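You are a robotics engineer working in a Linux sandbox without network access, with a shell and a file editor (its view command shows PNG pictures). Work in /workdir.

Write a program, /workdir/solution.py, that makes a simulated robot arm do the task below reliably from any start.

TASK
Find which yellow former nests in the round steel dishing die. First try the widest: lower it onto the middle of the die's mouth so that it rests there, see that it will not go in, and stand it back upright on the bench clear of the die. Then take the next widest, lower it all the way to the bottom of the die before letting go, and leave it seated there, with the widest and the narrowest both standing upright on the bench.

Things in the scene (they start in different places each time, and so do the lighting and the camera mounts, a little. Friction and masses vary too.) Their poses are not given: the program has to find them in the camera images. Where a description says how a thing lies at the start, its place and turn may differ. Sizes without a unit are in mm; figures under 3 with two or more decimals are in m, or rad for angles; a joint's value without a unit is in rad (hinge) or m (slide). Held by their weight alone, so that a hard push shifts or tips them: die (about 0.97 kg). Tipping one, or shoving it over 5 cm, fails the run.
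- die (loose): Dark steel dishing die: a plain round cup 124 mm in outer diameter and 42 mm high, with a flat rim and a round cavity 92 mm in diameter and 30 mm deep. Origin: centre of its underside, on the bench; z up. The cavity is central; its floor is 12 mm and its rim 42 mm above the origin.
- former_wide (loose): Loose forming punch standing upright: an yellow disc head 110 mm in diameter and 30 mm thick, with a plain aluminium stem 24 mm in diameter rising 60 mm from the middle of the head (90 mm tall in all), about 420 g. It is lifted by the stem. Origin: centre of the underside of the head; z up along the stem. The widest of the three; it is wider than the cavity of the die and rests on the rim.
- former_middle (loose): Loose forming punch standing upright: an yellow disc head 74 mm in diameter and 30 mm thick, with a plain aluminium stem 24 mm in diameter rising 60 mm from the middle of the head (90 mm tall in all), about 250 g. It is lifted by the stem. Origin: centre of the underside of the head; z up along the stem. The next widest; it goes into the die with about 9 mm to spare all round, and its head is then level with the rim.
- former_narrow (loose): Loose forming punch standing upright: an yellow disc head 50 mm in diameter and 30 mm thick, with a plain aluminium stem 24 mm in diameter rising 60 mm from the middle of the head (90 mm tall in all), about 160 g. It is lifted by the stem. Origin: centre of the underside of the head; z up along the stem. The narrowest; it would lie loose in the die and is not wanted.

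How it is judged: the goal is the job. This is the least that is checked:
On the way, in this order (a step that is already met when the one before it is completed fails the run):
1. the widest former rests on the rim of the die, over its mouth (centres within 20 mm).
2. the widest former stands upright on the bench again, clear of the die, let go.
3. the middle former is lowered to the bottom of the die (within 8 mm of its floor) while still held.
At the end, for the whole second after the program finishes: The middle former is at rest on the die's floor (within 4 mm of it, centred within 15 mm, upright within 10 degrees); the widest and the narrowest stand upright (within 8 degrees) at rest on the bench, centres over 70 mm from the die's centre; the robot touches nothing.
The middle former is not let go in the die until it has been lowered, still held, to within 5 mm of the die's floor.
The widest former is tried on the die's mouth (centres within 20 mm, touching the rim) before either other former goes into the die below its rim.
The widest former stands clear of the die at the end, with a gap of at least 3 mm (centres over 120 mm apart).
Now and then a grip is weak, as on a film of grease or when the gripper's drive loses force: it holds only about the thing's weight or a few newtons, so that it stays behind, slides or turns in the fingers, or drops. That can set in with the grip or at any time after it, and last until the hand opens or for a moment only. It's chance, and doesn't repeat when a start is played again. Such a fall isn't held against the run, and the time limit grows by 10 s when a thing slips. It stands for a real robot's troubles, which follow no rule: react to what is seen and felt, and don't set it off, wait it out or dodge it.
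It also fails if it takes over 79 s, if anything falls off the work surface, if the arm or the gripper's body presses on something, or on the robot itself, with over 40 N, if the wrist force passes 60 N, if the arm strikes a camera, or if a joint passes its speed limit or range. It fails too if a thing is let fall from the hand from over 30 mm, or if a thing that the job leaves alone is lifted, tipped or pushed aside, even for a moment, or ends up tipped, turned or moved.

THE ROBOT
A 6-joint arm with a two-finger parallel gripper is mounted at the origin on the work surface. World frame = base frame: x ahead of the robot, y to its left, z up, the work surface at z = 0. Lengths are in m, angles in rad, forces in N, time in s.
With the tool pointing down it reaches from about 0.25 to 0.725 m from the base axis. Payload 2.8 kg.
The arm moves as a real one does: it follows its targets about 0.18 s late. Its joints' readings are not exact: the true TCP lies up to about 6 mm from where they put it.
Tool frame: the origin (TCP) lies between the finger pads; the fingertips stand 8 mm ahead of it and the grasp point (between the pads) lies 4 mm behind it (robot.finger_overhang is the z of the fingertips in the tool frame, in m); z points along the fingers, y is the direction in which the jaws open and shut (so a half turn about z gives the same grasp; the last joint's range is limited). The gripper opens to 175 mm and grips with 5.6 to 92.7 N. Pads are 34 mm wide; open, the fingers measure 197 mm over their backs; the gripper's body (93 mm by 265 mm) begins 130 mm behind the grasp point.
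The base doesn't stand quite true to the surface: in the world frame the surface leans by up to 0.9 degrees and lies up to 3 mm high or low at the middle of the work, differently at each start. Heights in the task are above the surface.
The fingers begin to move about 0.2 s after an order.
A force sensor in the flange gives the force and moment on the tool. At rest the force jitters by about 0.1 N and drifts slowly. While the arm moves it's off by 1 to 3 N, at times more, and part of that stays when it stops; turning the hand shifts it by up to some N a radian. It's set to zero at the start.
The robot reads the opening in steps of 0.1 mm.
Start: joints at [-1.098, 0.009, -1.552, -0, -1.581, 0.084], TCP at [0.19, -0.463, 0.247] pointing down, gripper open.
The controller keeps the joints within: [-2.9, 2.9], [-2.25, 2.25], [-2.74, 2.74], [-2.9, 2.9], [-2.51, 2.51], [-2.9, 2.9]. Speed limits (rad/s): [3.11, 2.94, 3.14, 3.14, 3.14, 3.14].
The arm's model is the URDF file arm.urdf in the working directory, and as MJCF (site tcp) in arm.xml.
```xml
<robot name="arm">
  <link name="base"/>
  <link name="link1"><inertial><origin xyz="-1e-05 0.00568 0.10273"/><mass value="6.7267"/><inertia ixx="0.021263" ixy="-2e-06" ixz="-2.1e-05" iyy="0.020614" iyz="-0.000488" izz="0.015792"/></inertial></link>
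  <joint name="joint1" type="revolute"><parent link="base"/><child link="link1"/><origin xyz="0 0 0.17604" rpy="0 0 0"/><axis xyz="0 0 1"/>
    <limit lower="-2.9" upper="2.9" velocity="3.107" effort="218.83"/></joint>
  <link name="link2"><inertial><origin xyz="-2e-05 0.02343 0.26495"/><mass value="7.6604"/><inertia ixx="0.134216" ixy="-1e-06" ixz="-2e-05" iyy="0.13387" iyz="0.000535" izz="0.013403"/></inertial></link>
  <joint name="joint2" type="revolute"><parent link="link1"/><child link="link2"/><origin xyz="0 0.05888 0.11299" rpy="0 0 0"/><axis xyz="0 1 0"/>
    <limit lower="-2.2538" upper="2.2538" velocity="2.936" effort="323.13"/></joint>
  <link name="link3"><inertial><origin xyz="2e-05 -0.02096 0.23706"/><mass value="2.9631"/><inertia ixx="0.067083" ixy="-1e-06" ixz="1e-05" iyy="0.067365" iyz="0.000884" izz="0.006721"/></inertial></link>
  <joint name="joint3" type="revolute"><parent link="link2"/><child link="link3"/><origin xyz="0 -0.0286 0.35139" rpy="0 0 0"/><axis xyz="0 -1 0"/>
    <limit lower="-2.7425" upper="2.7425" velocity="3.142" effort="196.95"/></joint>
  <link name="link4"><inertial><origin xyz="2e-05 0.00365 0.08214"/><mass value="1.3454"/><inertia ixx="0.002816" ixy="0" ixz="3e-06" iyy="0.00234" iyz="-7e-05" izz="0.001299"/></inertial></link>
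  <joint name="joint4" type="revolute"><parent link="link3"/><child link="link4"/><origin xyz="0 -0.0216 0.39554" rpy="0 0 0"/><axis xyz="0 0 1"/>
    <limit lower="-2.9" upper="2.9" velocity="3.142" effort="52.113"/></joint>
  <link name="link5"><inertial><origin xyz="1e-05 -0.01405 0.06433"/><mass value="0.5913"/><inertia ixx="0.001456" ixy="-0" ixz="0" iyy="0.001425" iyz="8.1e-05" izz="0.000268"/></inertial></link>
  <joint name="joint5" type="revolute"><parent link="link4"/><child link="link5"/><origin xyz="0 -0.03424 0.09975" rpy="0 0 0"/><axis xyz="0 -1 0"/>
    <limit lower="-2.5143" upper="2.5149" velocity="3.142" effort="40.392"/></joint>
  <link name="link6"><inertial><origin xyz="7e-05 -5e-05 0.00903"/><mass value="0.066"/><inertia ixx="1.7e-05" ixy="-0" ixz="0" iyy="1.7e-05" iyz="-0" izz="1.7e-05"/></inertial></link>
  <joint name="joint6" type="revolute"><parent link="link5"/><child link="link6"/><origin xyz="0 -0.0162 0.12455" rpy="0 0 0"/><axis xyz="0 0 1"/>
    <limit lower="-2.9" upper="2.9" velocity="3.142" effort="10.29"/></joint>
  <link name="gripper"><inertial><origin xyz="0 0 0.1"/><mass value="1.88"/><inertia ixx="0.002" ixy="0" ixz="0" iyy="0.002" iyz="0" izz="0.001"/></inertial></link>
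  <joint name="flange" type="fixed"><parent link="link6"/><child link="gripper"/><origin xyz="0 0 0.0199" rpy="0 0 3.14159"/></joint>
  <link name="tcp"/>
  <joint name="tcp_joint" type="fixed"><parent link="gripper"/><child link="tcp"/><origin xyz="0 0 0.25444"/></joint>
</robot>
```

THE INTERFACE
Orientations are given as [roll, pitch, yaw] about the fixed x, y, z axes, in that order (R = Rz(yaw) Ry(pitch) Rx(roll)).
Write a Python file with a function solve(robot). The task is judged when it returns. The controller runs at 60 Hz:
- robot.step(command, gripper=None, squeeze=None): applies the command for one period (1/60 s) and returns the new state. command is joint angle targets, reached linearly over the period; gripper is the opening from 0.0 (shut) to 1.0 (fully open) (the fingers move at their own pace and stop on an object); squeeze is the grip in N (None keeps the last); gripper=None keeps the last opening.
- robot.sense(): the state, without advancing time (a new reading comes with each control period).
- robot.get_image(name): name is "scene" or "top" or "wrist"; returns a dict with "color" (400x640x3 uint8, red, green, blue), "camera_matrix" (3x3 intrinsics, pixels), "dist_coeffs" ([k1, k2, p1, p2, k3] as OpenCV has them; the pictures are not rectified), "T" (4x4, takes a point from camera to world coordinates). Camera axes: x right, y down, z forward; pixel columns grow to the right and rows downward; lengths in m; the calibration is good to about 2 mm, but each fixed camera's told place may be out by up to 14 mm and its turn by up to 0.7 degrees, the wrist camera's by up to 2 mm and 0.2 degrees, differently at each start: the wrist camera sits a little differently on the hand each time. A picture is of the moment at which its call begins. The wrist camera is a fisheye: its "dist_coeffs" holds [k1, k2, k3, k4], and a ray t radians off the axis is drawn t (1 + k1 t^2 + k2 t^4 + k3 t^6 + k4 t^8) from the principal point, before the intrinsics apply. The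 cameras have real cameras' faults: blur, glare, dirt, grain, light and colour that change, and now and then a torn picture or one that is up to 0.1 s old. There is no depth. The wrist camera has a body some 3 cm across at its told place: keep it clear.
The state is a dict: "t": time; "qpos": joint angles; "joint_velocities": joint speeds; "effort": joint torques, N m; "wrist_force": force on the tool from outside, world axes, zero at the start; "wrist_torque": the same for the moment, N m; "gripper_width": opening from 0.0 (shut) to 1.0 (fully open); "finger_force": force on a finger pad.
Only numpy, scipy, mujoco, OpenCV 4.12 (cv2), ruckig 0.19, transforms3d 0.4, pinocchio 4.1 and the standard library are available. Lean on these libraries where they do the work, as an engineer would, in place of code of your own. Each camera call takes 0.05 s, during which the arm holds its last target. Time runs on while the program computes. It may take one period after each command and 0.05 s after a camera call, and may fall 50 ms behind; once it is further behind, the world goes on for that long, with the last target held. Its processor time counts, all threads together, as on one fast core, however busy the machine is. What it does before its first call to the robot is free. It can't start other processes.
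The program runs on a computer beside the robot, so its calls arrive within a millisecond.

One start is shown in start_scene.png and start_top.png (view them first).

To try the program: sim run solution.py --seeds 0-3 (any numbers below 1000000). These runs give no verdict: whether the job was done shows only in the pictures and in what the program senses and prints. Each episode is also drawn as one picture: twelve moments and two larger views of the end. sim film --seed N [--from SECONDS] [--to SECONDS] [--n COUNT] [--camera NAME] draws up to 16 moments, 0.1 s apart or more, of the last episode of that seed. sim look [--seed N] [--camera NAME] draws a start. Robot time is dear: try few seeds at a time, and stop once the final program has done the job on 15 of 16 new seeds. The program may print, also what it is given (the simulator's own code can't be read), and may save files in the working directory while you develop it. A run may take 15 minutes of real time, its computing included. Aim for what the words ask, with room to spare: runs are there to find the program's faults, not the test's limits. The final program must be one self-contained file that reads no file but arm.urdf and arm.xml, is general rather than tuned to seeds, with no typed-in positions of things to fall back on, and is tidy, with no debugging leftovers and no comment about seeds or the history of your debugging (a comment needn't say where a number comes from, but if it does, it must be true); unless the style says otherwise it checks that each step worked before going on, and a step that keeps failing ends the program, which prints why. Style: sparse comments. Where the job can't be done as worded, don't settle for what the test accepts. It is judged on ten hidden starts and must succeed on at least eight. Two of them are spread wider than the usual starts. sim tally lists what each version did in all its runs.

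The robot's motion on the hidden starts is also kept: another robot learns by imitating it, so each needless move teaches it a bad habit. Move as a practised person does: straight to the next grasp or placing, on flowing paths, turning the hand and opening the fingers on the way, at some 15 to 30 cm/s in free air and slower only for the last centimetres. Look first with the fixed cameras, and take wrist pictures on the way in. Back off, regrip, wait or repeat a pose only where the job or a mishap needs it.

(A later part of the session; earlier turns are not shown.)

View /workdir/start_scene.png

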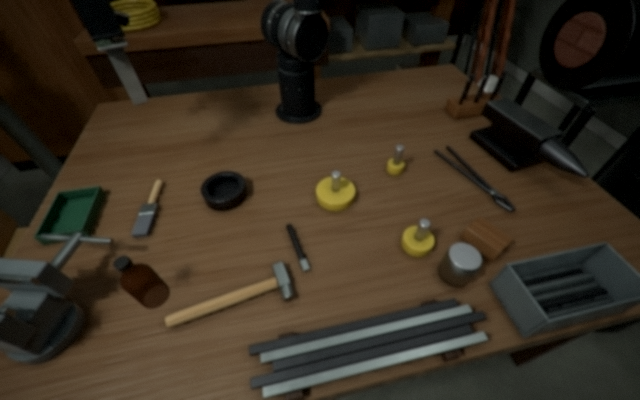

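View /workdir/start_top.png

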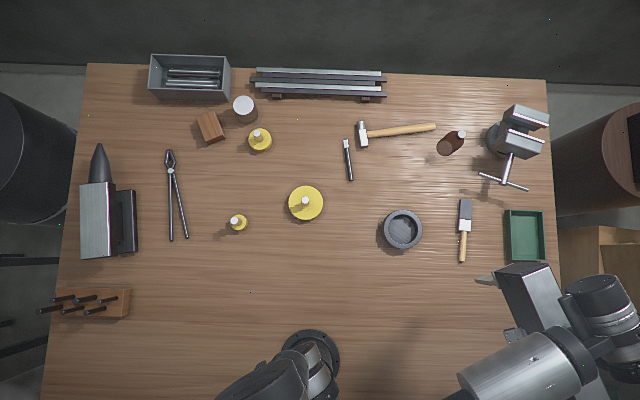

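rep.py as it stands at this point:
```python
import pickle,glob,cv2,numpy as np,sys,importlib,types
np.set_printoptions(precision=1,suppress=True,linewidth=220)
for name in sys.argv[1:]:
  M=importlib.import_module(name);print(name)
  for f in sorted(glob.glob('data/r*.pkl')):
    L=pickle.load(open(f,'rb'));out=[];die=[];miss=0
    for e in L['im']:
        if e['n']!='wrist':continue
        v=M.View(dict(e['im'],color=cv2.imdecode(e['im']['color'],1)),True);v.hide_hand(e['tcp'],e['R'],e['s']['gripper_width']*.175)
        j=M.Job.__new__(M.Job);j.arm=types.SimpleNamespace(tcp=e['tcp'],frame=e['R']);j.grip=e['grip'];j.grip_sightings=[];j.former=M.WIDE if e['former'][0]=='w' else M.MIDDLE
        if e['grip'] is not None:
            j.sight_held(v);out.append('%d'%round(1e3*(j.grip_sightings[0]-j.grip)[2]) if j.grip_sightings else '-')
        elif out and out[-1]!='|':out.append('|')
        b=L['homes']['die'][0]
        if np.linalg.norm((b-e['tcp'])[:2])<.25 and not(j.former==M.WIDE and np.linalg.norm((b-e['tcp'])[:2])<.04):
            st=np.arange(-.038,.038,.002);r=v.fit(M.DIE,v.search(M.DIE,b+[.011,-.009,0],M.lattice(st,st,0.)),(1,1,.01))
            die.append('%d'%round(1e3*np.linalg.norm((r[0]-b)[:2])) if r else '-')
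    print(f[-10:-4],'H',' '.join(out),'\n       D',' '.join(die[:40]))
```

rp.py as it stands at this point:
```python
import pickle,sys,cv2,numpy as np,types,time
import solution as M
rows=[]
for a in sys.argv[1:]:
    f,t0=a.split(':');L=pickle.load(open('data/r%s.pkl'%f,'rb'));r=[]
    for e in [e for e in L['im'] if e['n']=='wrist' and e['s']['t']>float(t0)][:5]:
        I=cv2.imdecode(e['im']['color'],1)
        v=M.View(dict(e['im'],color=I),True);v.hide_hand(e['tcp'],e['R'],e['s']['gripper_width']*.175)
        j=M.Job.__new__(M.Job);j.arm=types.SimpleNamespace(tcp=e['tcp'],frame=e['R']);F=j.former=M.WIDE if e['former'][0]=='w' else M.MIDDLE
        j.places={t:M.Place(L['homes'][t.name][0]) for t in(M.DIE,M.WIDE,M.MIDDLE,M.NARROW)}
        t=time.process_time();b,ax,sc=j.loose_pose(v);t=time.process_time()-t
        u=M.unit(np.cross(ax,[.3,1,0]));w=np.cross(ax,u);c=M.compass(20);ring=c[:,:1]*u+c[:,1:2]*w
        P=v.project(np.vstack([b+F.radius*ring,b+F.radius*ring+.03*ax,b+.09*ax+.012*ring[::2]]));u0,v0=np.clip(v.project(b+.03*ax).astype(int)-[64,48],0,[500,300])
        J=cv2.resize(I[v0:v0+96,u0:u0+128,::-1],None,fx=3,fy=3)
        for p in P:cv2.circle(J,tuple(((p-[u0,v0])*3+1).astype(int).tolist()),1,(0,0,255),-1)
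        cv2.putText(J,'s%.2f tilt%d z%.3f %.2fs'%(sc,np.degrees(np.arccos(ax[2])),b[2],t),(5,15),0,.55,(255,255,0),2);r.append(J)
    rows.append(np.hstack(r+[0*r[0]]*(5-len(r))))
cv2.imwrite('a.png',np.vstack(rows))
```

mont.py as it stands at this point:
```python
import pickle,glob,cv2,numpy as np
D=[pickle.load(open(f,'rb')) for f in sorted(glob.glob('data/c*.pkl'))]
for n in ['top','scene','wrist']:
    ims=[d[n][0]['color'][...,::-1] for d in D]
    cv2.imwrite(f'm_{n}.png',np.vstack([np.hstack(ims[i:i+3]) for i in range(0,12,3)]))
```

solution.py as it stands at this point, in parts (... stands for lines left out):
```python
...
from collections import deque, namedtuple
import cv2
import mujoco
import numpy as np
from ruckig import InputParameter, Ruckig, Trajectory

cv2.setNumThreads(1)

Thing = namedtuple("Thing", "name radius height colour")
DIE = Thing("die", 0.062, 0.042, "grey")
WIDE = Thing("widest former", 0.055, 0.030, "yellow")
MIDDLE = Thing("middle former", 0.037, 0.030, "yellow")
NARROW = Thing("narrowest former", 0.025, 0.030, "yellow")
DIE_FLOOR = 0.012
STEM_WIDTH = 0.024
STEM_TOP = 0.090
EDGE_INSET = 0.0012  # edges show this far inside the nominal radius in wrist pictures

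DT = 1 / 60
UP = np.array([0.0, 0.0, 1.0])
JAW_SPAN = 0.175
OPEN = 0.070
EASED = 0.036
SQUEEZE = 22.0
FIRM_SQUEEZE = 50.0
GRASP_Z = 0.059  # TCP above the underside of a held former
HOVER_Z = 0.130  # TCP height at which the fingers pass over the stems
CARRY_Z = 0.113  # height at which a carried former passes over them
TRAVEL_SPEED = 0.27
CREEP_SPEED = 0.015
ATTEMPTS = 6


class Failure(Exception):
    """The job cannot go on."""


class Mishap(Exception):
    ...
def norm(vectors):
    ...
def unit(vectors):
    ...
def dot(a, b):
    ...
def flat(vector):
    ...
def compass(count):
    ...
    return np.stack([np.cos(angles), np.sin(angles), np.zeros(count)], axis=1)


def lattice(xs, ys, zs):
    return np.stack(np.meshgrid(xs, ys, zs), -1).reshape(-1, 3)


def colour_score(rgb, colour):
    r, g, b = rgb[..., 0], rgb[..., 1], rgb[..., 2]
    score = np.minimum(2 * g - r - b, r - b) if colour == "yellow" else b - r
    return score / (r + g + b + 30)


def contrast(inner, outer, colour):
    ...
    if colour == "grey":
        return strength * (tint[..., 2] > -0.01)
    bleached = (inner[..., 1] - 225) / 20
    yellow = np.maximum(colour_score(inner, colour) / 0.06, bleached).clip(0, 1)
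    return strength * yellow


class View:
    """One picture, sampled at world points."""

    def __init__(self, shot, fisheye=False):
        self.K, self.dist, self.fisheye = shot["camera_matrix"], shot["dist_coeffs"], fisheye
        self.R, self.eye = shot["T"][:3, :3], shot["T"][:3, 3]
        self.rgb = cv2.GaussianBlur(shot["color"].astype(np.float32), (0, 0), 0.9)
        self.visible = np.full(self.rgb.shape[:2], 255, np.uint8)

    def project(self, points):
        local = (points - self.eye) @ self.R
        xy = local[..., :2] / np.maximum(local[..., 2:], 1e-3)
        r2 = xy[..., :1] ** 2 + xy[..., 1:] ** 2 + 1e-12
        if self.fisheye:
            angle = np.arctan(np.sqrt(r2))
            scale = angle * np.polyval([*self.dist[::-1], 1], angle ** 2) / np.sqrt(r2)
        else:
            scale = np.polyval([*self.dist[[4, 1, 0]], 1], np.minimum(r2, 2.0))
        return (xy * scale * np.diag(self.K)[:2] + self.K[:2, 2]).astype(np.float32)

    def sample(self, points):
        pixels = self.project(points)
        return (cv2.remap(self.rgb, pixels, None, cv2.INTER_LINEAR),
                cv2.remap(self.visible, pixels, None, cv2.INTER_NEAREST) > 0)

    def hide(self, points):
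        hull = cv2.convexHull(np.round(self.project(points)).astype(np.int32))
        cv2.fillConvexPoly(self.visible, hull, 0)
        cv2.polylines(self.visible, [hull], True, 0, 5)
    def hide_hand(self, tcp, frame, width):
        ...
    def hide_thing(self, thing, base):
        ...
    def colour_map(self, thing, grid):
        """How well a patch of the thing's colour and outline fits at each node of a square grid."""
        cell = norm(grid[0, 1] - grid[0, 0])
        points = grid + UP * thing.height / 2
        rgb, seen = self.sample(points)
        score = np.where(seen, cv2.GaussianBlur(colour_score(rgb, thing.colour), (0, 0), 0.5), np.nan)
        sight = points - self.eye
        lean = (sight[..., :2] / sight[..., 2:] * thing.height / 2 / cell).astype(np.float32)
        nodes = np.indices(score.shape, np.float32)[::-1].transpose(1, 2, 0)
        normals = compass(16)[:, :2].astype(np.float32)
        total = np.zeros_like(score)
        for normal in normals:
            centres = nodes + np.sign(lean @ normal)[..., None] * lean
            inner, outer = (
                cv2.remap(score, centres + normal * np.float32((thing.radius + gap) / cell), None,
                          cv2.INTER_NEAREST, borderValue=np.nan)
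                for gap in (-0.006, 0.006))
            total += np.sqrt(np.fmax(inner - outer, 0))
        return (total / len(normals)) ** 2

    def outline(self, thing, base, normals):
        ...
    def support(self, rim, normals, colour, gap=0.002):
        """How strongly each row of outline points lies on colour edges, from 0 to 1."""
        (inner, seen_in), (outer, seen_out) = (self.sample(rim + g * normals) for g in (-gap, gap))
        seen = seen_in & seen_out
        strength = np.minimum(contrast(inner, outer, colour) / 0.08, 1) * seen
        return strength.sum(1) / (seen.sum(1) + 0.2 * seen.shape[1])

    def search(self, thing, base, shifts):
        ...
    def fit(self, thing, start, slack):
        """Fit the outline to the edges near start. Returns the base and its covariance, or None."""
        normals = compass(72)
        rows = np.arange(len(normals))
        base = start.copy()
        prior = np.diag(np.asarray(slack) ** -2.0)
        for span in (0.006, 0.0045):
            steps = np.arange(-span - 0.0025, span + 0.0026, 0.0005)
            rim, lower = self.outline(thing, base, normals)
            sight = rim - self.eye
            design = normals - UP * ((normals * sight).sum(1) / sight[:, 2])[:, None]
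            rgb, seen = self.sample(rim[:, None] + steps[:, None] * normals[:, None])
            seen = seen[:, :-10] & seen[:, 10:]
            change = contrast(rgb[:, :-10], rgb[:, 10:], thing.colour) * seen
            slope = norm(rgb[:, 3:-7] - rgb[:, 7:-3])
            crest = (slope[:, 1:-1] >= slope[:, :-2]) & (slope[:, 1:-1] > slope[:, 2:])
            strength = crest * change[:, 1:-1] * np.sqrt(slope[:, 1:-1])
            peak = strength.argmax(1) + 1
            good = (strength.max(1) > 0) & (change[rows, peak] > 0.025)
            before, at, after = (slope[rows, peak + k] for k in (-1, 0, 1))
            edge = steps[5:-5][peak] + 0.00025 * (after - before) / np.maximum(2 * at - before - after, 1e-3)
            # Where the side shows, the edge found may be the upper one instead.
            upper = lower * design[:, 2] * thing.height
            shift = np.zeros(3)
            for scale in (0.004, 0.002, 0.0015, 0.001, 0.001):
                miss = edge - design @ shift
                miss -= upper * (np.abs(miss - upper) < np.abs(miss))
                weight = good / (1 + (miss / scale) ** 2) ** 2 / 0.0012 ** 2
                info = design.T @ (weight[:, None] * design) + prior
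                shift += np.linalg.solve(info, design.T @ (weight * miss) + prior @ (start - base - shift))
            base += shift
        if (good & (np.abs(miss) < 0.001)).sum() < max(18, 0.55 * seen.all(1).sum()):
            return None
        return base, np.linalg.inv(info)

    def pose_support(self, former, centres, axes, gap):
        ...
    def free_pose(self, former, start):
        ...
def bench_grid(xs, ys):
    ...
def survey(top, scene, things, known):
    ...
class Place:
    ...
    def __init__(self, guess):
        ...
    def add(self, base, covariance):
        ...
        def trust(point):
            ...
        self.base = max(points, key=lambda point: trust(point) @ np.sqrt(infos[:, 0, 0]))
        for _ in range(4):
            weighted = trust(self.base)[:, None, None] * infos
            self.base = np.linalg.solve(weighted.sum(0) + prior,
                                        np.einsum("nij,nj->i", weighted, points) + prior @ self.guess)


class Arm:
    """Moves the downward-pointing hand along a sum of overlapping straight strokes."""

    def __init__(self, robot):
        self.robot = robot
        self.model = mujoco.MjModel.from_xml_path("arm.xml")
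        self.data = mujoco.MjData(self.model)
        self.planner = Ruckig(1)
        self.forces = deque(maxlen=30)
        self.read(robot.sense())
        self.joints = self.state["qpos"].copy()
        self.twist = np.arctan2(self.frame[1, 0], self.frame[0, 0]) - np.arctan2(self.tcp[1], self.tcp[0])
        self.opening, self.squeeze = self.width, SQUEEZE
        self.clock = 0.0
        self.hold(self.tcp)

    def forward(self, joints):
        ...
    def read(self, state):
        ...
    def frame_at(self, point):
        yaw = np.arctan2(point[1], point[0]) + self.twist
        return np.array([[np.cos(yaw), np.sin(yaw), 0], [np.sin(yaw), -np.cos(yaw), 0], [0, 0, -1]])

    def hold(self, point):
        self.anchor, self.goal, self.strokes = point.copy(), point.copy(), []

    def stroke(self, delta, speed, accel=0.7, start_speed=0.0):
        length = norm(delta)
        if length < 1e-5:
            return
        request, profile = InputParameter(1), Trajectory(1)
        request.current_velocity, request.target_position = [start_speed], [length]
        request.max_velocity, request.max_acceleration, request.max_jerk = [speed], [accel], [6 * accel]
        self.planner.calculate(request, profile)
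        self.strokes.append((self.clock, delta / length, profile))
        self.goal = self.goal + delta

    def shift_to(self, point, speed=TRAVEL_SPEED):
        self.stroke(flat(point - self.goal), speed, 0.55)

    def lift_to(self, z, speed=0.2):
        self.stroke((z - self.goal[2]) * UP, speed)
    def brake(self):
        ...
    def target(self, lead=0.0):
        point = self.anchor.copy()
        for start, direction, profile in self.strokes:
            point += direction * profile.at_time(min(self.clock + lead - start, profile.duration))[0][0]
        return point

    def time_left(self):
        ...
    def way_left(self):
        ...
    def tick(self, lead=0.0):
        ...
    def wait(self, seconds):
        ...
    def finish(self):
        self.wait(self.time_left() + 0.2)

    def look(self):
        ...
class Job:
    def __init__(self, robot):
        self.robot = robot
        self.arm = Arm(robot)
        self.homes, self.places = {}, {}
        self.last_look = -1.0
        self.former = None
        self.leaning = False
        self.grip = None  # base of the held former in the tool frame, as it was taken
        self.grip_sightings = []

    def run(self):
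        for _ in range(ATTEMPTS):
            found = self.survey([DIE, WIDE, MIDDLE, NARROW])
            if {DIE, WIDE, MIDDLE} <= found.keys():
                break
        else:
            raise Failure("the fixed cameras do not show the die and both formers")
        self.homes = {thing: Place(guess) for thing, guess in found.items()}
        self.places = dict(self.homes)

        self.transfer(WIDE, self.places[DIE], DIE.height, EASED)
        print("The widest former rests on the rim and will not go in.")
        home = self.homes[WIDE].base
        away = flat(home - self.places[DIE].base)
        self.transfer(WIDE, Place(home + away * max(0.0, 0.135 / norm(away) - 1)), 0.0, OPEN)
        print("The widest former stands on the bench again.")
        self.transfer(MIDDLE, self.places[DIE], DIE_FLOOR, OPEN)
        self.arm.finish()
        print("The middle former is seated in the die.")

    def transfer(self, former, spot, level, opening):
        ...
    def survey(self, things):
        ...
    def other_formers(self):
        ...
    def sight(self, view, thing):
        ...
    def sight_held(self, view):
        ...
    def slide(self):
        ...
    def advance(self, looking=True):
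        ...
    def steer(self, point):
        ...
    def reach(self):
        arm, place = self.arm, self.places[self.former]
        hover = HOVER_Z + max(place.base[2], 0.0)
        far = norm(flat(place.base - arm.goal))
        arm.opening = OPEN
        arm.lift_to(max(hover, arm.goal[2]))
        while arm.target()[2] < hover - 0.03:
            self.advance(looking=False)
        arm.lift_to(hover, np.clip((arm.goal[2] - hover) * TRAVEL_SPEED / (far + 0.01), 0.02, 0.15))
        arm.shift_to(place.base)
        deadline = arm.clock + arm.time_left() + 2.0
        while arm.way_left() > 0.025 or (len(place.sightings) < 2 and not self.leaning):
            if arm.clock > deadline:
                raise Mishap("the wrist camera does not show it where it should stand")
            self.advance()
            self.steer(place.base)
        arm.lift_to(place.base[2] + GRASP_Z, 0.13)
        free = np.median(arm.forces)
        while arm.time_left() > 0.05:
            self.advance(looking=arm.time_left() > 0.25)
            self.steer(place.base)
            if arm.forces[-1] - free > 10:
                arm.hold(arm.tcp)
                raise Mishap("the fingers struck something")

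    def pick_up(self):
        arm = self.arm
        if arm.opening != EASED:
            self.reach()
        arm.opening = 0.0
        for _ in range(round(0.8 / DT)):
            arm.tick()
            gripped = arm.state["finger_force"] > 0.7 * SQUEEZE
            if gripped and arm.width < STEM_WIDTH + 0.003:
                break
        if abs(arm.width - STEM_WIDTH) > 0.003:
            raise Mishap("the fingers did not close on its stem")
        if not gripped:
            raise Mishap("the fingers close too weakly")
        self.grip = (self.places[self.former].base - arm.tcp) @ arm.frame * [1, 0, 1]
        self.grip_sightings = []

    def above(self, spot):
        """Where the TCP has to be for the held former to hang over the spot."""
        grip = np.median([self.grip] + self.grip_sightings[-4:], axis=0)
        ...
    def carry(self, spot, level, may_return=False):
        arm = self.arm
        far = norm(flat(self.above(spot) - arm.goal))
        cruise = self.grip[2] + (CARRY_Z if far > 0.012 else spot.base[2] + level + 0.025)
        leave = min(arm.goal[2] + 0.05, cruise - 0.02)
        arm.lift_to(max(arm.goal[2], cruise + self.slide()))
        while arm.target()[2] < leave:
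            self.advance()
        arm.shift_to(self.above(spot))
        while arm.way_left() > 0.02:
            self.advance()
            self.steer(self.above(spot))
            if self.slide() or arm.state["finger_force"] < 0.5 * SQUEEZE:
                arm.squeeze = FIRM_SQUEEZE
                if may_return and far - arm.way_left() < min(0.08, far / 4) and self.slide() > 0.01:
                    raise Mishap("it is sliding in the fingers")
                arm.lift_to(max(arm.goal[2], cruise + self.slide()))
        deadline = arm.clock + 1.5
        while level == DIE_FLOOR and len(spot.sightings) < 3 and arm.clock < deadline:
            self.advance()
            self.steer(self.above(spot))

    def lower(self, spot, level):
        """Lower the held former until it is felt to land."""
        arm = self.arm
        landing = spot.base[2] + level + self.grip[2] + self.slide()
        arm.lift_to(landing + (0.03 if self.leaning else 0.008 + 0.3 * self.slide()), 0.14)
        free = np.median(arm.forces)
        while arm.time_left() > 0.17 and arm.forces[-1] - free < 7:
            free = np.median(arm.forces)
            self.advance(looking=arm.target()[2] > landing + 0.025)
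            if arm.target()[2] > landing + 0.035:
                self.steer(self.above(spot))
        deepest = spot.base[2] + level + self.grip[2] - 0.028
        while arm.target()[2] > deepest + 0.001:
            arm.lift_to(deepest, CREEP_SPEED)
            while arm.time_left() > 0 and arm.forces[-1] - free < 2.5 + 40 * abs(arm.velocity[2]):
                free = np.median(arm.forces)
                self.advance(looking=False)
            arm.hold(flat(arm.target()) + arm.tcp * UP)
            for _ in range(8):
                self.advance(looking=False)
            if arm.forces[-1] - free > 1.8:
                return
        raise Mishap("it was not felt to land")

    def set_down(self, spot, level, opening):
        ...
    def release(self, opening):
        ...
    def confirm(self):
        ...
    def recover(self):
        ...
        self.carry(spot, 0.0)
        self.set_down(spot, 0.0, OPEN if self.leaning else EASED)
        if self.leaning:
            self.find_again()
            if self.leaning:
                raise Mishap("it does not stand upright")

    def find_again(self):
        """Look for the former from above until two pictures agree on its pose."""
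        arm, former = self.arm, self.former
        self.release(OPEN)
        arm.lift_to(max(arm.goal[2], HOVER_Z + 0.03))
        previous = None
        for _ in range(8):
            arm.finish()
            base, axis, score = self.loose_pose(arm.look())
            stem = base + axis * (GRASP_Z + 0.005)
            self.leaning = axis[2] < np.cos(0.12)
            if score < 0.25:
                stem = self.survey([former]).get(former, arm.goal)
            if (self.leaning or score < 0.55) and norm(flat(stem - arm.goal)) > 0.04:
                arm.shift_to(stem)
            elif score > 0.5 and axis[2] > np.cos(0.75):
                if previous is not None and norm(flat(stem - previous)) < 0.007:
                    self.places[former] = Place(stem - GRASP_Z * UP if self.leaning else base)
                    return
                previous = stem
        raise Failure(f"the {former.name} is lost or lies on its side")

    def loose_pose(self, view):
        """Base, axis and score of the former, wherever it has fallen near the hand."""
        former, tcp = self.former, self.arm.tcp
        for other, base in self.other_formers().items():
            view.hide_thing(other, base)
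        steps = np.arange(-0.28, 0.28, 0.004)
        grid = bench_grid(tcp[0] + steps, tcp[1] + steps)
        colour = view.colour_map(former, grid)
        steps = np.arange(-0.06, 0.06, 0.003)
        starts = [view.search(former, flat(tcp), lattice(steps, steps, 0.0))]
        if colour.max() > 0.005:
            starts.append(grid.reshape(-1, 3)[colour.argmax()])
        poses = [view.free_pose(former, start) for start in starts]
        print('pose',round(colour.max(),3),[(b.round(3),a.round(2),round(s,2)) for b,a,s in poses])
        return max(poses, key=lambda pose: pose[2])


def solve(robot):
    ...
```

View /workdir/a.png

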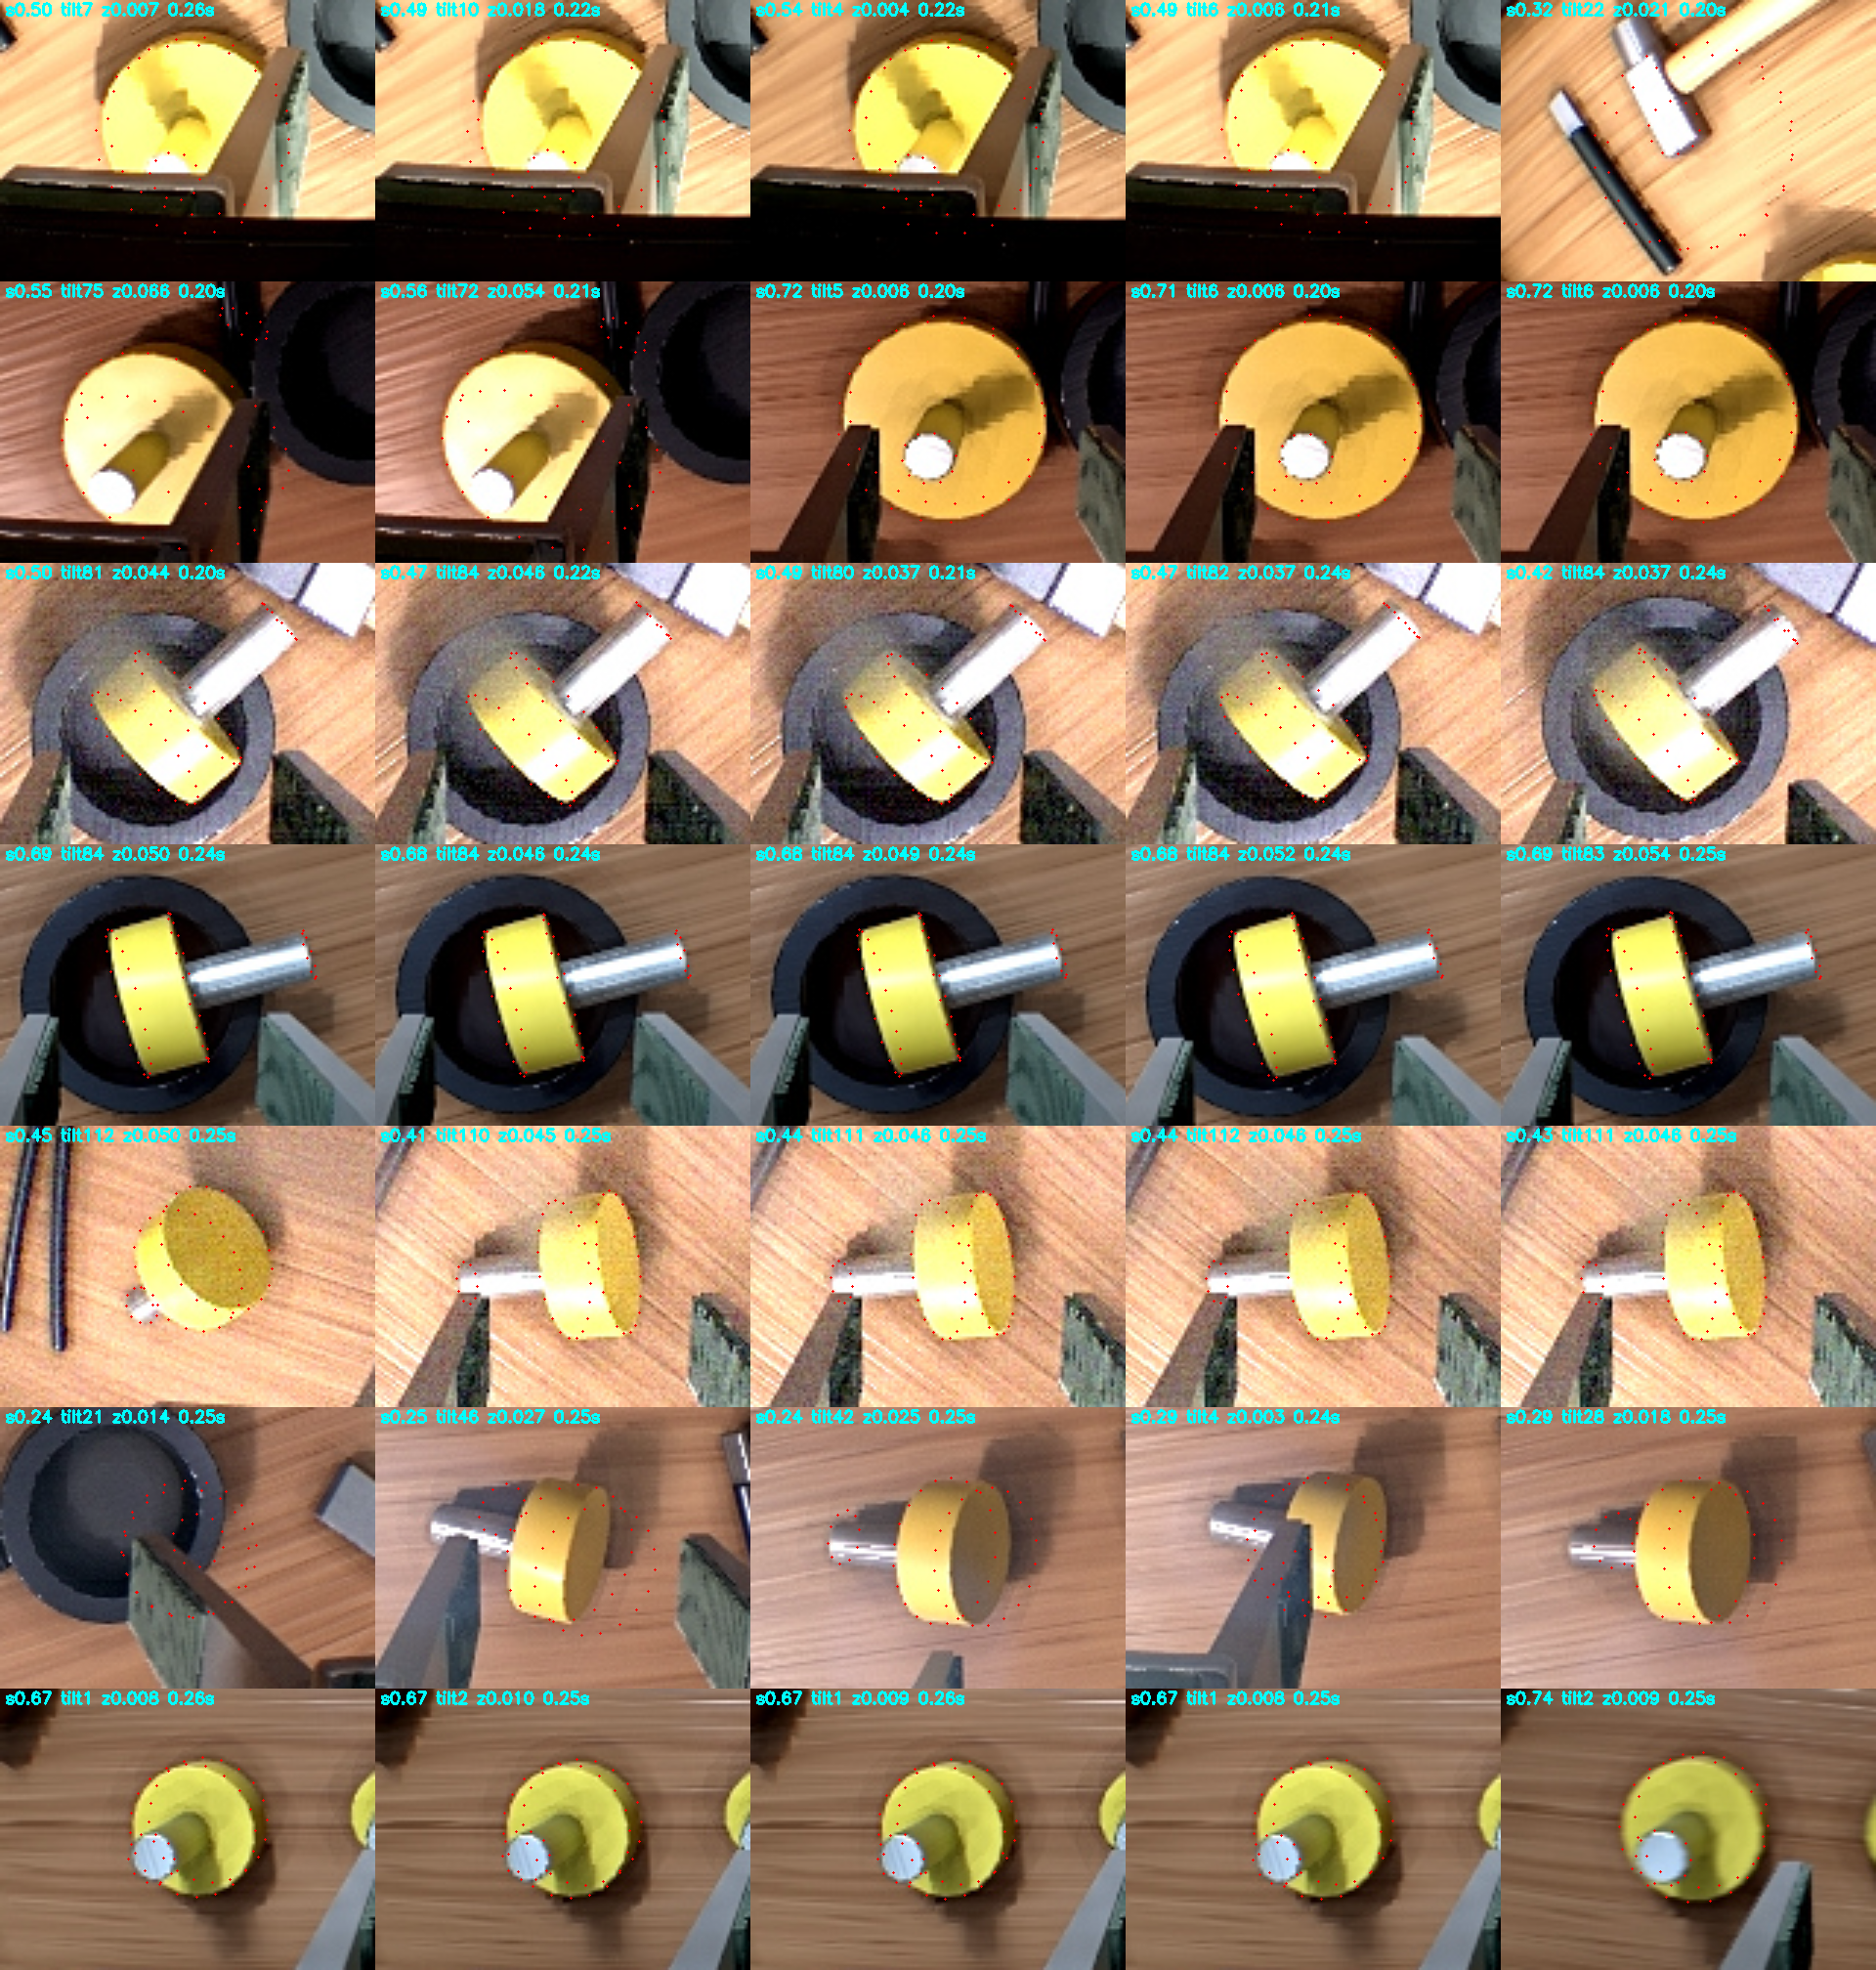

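```bash
cd /workdir; python - <<'E'
s=open('solution.py').read()
def R(a,b):
    global s
    assert a in s,a
    s=s.replace(a,b)
a=s.index('def colour_score');b=s.index('class View')
s=s[:a]+s[b:]
R('''        self.visible = np.full(self.rgb.shape[:2], 255, np.uint8)
''','''        self.visible = np.full(self.rgb.shape[:2], 255, np.uint8)
        r, g, b = self.rgb[80:220:4, 160:480:4].T
        self.cast = min(0.0, float(np.median((2 * g - r - b) / (r + g + b + 30))))

    def tint(self, rgb, colour):
        """How yellow or grey the colours are, beside the wood of the bench."""
        r, g, b = rgb[..., 0], rgb[..., 1], rgb[..., 2]
        total = r + g + b + 30
        if colour == "grey":
            return (b - r) / total
        return np.minimum((2 * g - r - b) / total - self.cast, (r - b) / total - 0.02)

    def contrast(self, inner, outer, colour):
        """Strength of an edge that has the given colour on its inner side. Shading counts for little."""
        sum_in, sum_out = inner.sum(-1) + 30, outer.sum(-1) + 30
        change = (inner + 10) / sum_in[..., None] - (outer + 10) / sum_out[..., None]
        strength = norm(change) + 0.04 * np.abs(np.log(sum_in / sum_out))
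        if colour == "grey":
            return strength * (change[..., 2] > -0.01)
        bleached = (inner[..., 1] - 225) / 20
        return strength * np.maximum(self.tint(inner, colour) / 0.06, bleached).clip(0, 1)
''')
R("colour_score(rgb, thing.colour)","self.tint(rgb, thing.colour)")
R("np.minimum(contrast(","np.minimum(self.contrast(");R("= contrast(","= self.contrast(")
R('''SQUEEZE = 22.0
FIRM_SQUEEZE = 50.0
''','''SQUEEZE = 32.0
FIRM_SQUEEZE = 50.0
''')
R('''GRASP_Z = 0.059  # TCP above the underside of a held former
''','''GRASP_Z = 0.057  # TCP above the underside of a held former
PIVOT_Z = 0.075  # the same for a toppled former, which is taken near the tip of its stem
''')
R('"name radius height colour")','"name radius height mass colour")');R('0.042, "grey"','0.042, 0.97, "grey"');R('0.055, 0.030,','0.055, 0.030, 0.42,');R('0.037, 0.030,','0.037, 0.030, 0.25,');R('0.025, 0.030,','0.025, 0.030, 0.16,')
R('''        self.twist = np.arctan2(self.frame[1, 0], self.frame[0, 0]) - np.arctan2(self.tcp[1], self.tcp[0])
''','''        self.twist = np.arctan2(self.frame[1, 0], self.frame[0, 0]) - np.arctan2(self.tcp[1], self.tcp[0])
        self.turns = []
''')
R('''        yaw = np.arctan2(point[1], point[0]) + self.twist
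''','''        yaw = np.arctan2(point[1], point[0]) + self.twist
        yaw += sum(sign * profile.at_time(min(self.clock - start, profile.duration))[0][0]
                   for start, sign, profile in self.turns)
''')
R('''    def stroke(self, delta, speed, accel=0.7, start_speed=0.0):
        length = norm(delta)
        if length < 1e-5:
            return
        request, profile = InputParameter(1), Trajectory(1)
        request.current_velocity, request.target_position = [start_speed], [length]
        request.max_velocity, request.max_acceleration, request.max_jerk = [speed], [accel], [6 * accel]
        self.planner.calculate(request, profile)
        self.strokes.append((self.clock, delta / length, profile))
        self.goal = self.goal + delta
''','''    def profile(self, length, speed, accel, start_speed=0.0):
        request, profile = InputParameter(1), Trajectory(1)
        request.current_velocity, request.target_position = [start_speed], [length]
        request.max_velocity, request.max_acceleration, request.max_jerk = [speed], [accel], [6 * accel]
        self.planner.calculate(request, profile)
        return profile

    def stroke(self, delta, speed, accel=0.7, start_speed=0.0):
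        if norm(delta) > 1e-5:
            self.strokes.append((self.clock, unit(delta), self.profile(norm(delta), speed, accel, start_speed)))
            self.goal = self.goal + delta

    def turn_to(self, angle):
        """Turn the hand to an angle from its usual heading, which follows the arm."""
        delta = angle - self.turned
        if abs(delta) > 1e-3:
            self.turns.append((self.clock, self.profile(delta, 1.4, 3.0)))
            self.turned = angle
''')
R("self.turns = []","self.turns, self.turned = [], 0.0")
R('''        yaw += sum(sign * profile.at_time(min(self.clock - start, profile.duration))[0][0]
                   for start, sign, profile in self.turns)
''','''        yaw += sum(progress(profile, self.clock - start) for start, profile in self.turns)
''')
R("profile.at_time(min(self.clock + lead - start, profile.duration))[0][0]","progress(profile, self.clock + lead - start)")
R('''class Arm:''','''def progress(profile, time):
    return profile.at_time(min(time, profile.duration))[0][0]


class Arm:''')
R('''        self.wait(self.time_left() + 0.2)
''','''        turning = [start + profile.duration - self.clock for start, profile in self.turns]
        self.wait(max([self.time_left(), *turning]) + 0.2)
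''')
R('''        self.leaning = False
        self.grip''','''        self.lean = None  # axis of a former that does not stand upright
        self.grip''')
R("self.leaning = axis","XX = axis")
R('''    def run(self):''','''    @property
    def leaning(self):
        return self.lean is not None

    def run(self):''')
# carrying: stop at once for a grip that fails on lifting
R('''        while arm.target()[2] < leave:
            self.advance()
''','''        while arm.target()[2] < leave:
            self.advance(looking=arm.target()[2] > leave - 0.03)
            if may_return and arm.state["finger_force"] < 0.6 * SQUEEZE:
                raise Mishap("the grip gives way")
''')
R('''            if self.slide() or arm.state["finger_force"] < 0.5 * SQUEEZE:''','''            if self.slide() or arm.state["finger_force"] < 0.6 * arm.squeeze:''')
R("(CARRY_Z if far > 0.012 else spot.base[2] + level + 0.025)","(CARRY_Z if far > 0.012 else spot.base[2] + level + 0.025 * may_return)")
R('''        arm.opening = 0.0
''','''        arm.opening = 0.0
        # A light grip lets the head of a toppled former swing down under the fingers.
        arm.squeeze = 45 * self.former.mass if self.leaning else SQUEEZE
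''')
R('> 0.7 * SQUEEZE','> 0.7 * arm.squeeze')
R('''        self.grip_sightings = []

    def above''','''        self.grip_sightings = []
        if self.leaning:
            droop = min(norm(self.lean[:2]), 0.3) * unit(flat(self.lean))
            self.grip = -PIVOT_Z * (UP + droop) @ arm.frame * [1, 0, 1]

    def above''')
R("(0.03 if self.leaning else","(0.022 if self.leaning else")
R('''        arm.lift_to(max(arm.goal[2], cruise + self.slide()))
        while''','''        arm.lift_to(max(arm.goal[2], cruise + self.slide()), 0.1 if self.leaning else 0.2)
        while''')
R("leave = min(arm.goal[2] + 0.05, cruise - 0.02)","leave = min(arm.goal[2] + (0.13 if self.leaning else 0.05), cruise - 0.02)")
R("hover = HOVER_Z + max(place.base[2], 0.0)","hover = HOVER_Z + max(place.base[2], 0.0)")
R('''        arm.lift_to(place.base[2] + GRASP_Z, 0.13)''','''        arm.lift_to(place.base[2] + GRASP_Z, 0.07 if self.leaning else 0.13)''')
a=s.index('    def find_again');b=s.index('    def loose_pose')
s=s[:a]+'''    def find_again(self):
        """Look for the former from above until two pictures agree on its pose."""
        arm, former = self.arm, self.former
        self.release(OPEN)
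        arm.lift_to(max(arm.goal[2], HOVER_Z + 0.03))
        previous = np.zeros(3)
        for _ in range(10):
            arm.finish()
            base, axis, score = self.loose_pose(arm.look())
            stem = base + axis * PIVOT_Z
            if score < 0.35:
                arm.opening = 2 * OPEN
                arm.shift_to(self.survey([former]).get(former, stem))
            elif norm(flat(stem - arm.goal)) > 0.05 and (score < 0.6 or axis[2] < UPRIGHT):
                arm.opening = 2 * OPEN
                arm.shift_to(stem)
            elif norm(flat(stem - previous)) < 0.006:
                break
            previous = stem
        else:
            raise Failure(f"the {former.name} cannot be found again")
        if axis[2] >= UPRIGHT:
            self.lean, self.places[former] = None, Place(base - 0.003 * UP)
            arm.turn_to(0.0)
            return
        tcp = (stem + previous) / 2
        tcp[2] = max(tcp[2] - 0.008, self.homes[former].base[2] + 0.012)
        self.lean, self.places[former] = axis, Place(tcp - GRASP_Z * UP)
        heading = np.arctan2(axis[1], axis[0]) - np.arctan2(tcp[1], tcp[0]) - arm.twist
        arm.turn_to((heading + np.pi / 2) % np.pi - np.pi / 2)
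        arm.opening = OPEN
        arm.shift_to(tcp)
        arm.finish()

'''+s[b:]
R("ATTEMPTS = 6","UPRIGHT = np.cos(0.14)\nATTEMPTS = 6")
R('''            if self.slide() or arm.state["finger_force"] < 0.6 * arm.squeeze:
                arm.squeeze = FIRM_SQUEEZE''','''            if self.slide() or arm.state["finger_force"] < 0.6 * arm.squeeze:
                arm.squeeze = FIRM_SQUEEZE''')
open('solution.py','w').write(s)
E
python rep.py solution;  python rp.py 1799224785621:5.6 1799224862019:20.2 1799225005214:17.8 1799225008282:17.8 >/dev/null; python - <<'E'
import pickle,glob,numpy as np,solution as M
for f in sorted(glob.glob('data/c*.pkl')):
    x=pickle.load(open(f,'rb'));p=M.survey(M.View(x['top'][0]),M.View(x['scene'][0]),[M.DIE,M.WIDE,M.MIDDLE,M.NARROW],{});print([v[:2].round(3).tolist() for v in p.values()])
E
```

View /workdir/a.png

```text
solution
637410 H 2 2 2 2 1 2 | -1 -1 -1 -1 -1 -1 -1 | -1 -1 -1 -2 -1 0 -1 | 
       D 3 2 2 2 2 2 2 2 2 2 3 2 2 3 2 3 10 2 1 1 1
640018 H 2 2 2 2 2 1 3 | 0 0 0 0 0 0 0 0 | 0 -2 1 0 1 1 1 -1 -1 | 
       D 3 1 1 2 - - 3 1 - 3 1 1 0 1
642242 H 0 1 0 0 -1 0 2 7 7 6 7 7 7 7 | -1 -1 -1 -2 -2 -2 -3 | -1 0 -2 13 5 2 1 | 
       D 2 3 4 - 2 2 3 2 6 - 3 3 0 1 1 1
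642437 H 2 3 3 3 3 2 2 2 3 3 3 3 3 3 3 | 0 0 0 0 0 1 1 1 | -4 -4 -4 -2 0 -2 -4 3 | 
       D 2 1 2 3 4 1 0 0 1
785621 H 2 3 0 0 | 
       D 9 8 - 8 6 5 6 7 8
795308 H 1 2 2 2 | -1 0 1 1 | 0 1 1 1 1 1 | 1 0 1 1 1 1 1 | 1 0 5 -4 -5 -4 -3 | 
       D 1 2 2 4 2 5 - - - - 4 3 1 1 3 - 5 7 6 4 - 2 - 1 2 3 3 3 3 3 4 2 1 1 1 2
838032 H 0 0 1 1 1 1 1 1 1 | -1 -1 0 -1 -1 0 0 0 -1 -1 | -1 -1 -1 -1 -2 -2 - | 
       D 2 1 2 3 2 1 1 1 1 1 1 1 1 1 1 1 1 1 1 1
862019 H 0 1 2 2 1 0 -1 | -3 -2 -3 -3 -3 1 4 4 3 | 2 2 7 6 7 -2 6 3 5 - | 
       D - 16 17 - 16 19 18 - 15 19 17 17 17 17 17 1 0 0 0 2 1 0 0 0 0 0 1 0 1 1 1 1 0 0 1 1 1
005214 H 1 1 1 1 -1 -1 0 | -2 -2 -2 -3 -3 -2 -1 6 6 | 2 2 4 55 | 
       D 1 1 1 2 0 3 2 -
008282 H 2 2 2 3 3 2 3 | -1 0 0 0 -1 0 -1 -1 -1 | -1 -1 -1 - | 
       D 3 1 1 - 3 1 1 2 3 2 2 4 3
010405 H 1 3 3 3 3 3 3 2 | -3 -2 -3 -2 -2 -1 -1 -1 -2 | 2 3 3 - | 3 5 6 5 3 1 -1 -2 -1 | 
       D 2 3 16 - 8 3 1 - 3 0 2 1 1 1
027913 H 0 13 | 1 12 | 0 1 1 2 2 2 2 1 1 2 | -1 -1 0 -1 0 0 0 0 -1 | -3 -3 -1 37 | 1 2 1 -2 0 0 5 7 | 
       D 3 2 3 3 2 2 1 1 1 2 2 2 1 0 0 1
[[0.572, -0.184], [0.572, 0.128], [0.596, -0.008], [0.428, 0.1]]
[[0.516, -0.24], [0.484, 0.18], [0.68, 0.176], [0.544, -0.084]]
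[[0.412, -0.256], [0.624, 0.04], [0.352, 0.356], [0.468, 0.012]]
[[0.556, -0.092], [0.524, 0.104], [0.384, 0.18], [0.672, 0.004]]
[[0.596, -0.176], [0.636, 0.076], [0.476, 0.036], [0.392, 0.332]]
[[0.54, -0.292], [0.536, -0.056], [0.416, 0.4], [0.556, 0.084]]
[[0.568, -0.156], [0.36, 0.32], [0.56, 0.212], [0.568, 0.044]]
[[0.416, -0.336], [0.564, 0.008], [0.548, 0.38], [0.444, 0.076]]
[[0.428, -0.3], [0.564, 0.12], [0.468, 0.204], [0.46, -0.02]]
[[0.604, -0.252], [0.528, 0.104], [0.692, 0.0], [0.372, 0.36]]
[[0.556, -0.208], [0.628, 0.2], [0.364, 0.36], [0.452, -0.072]]
[[0.348, -0.368], [0.412, 0.128], [0.408, -0.02], [0.564, 0.052]]
```

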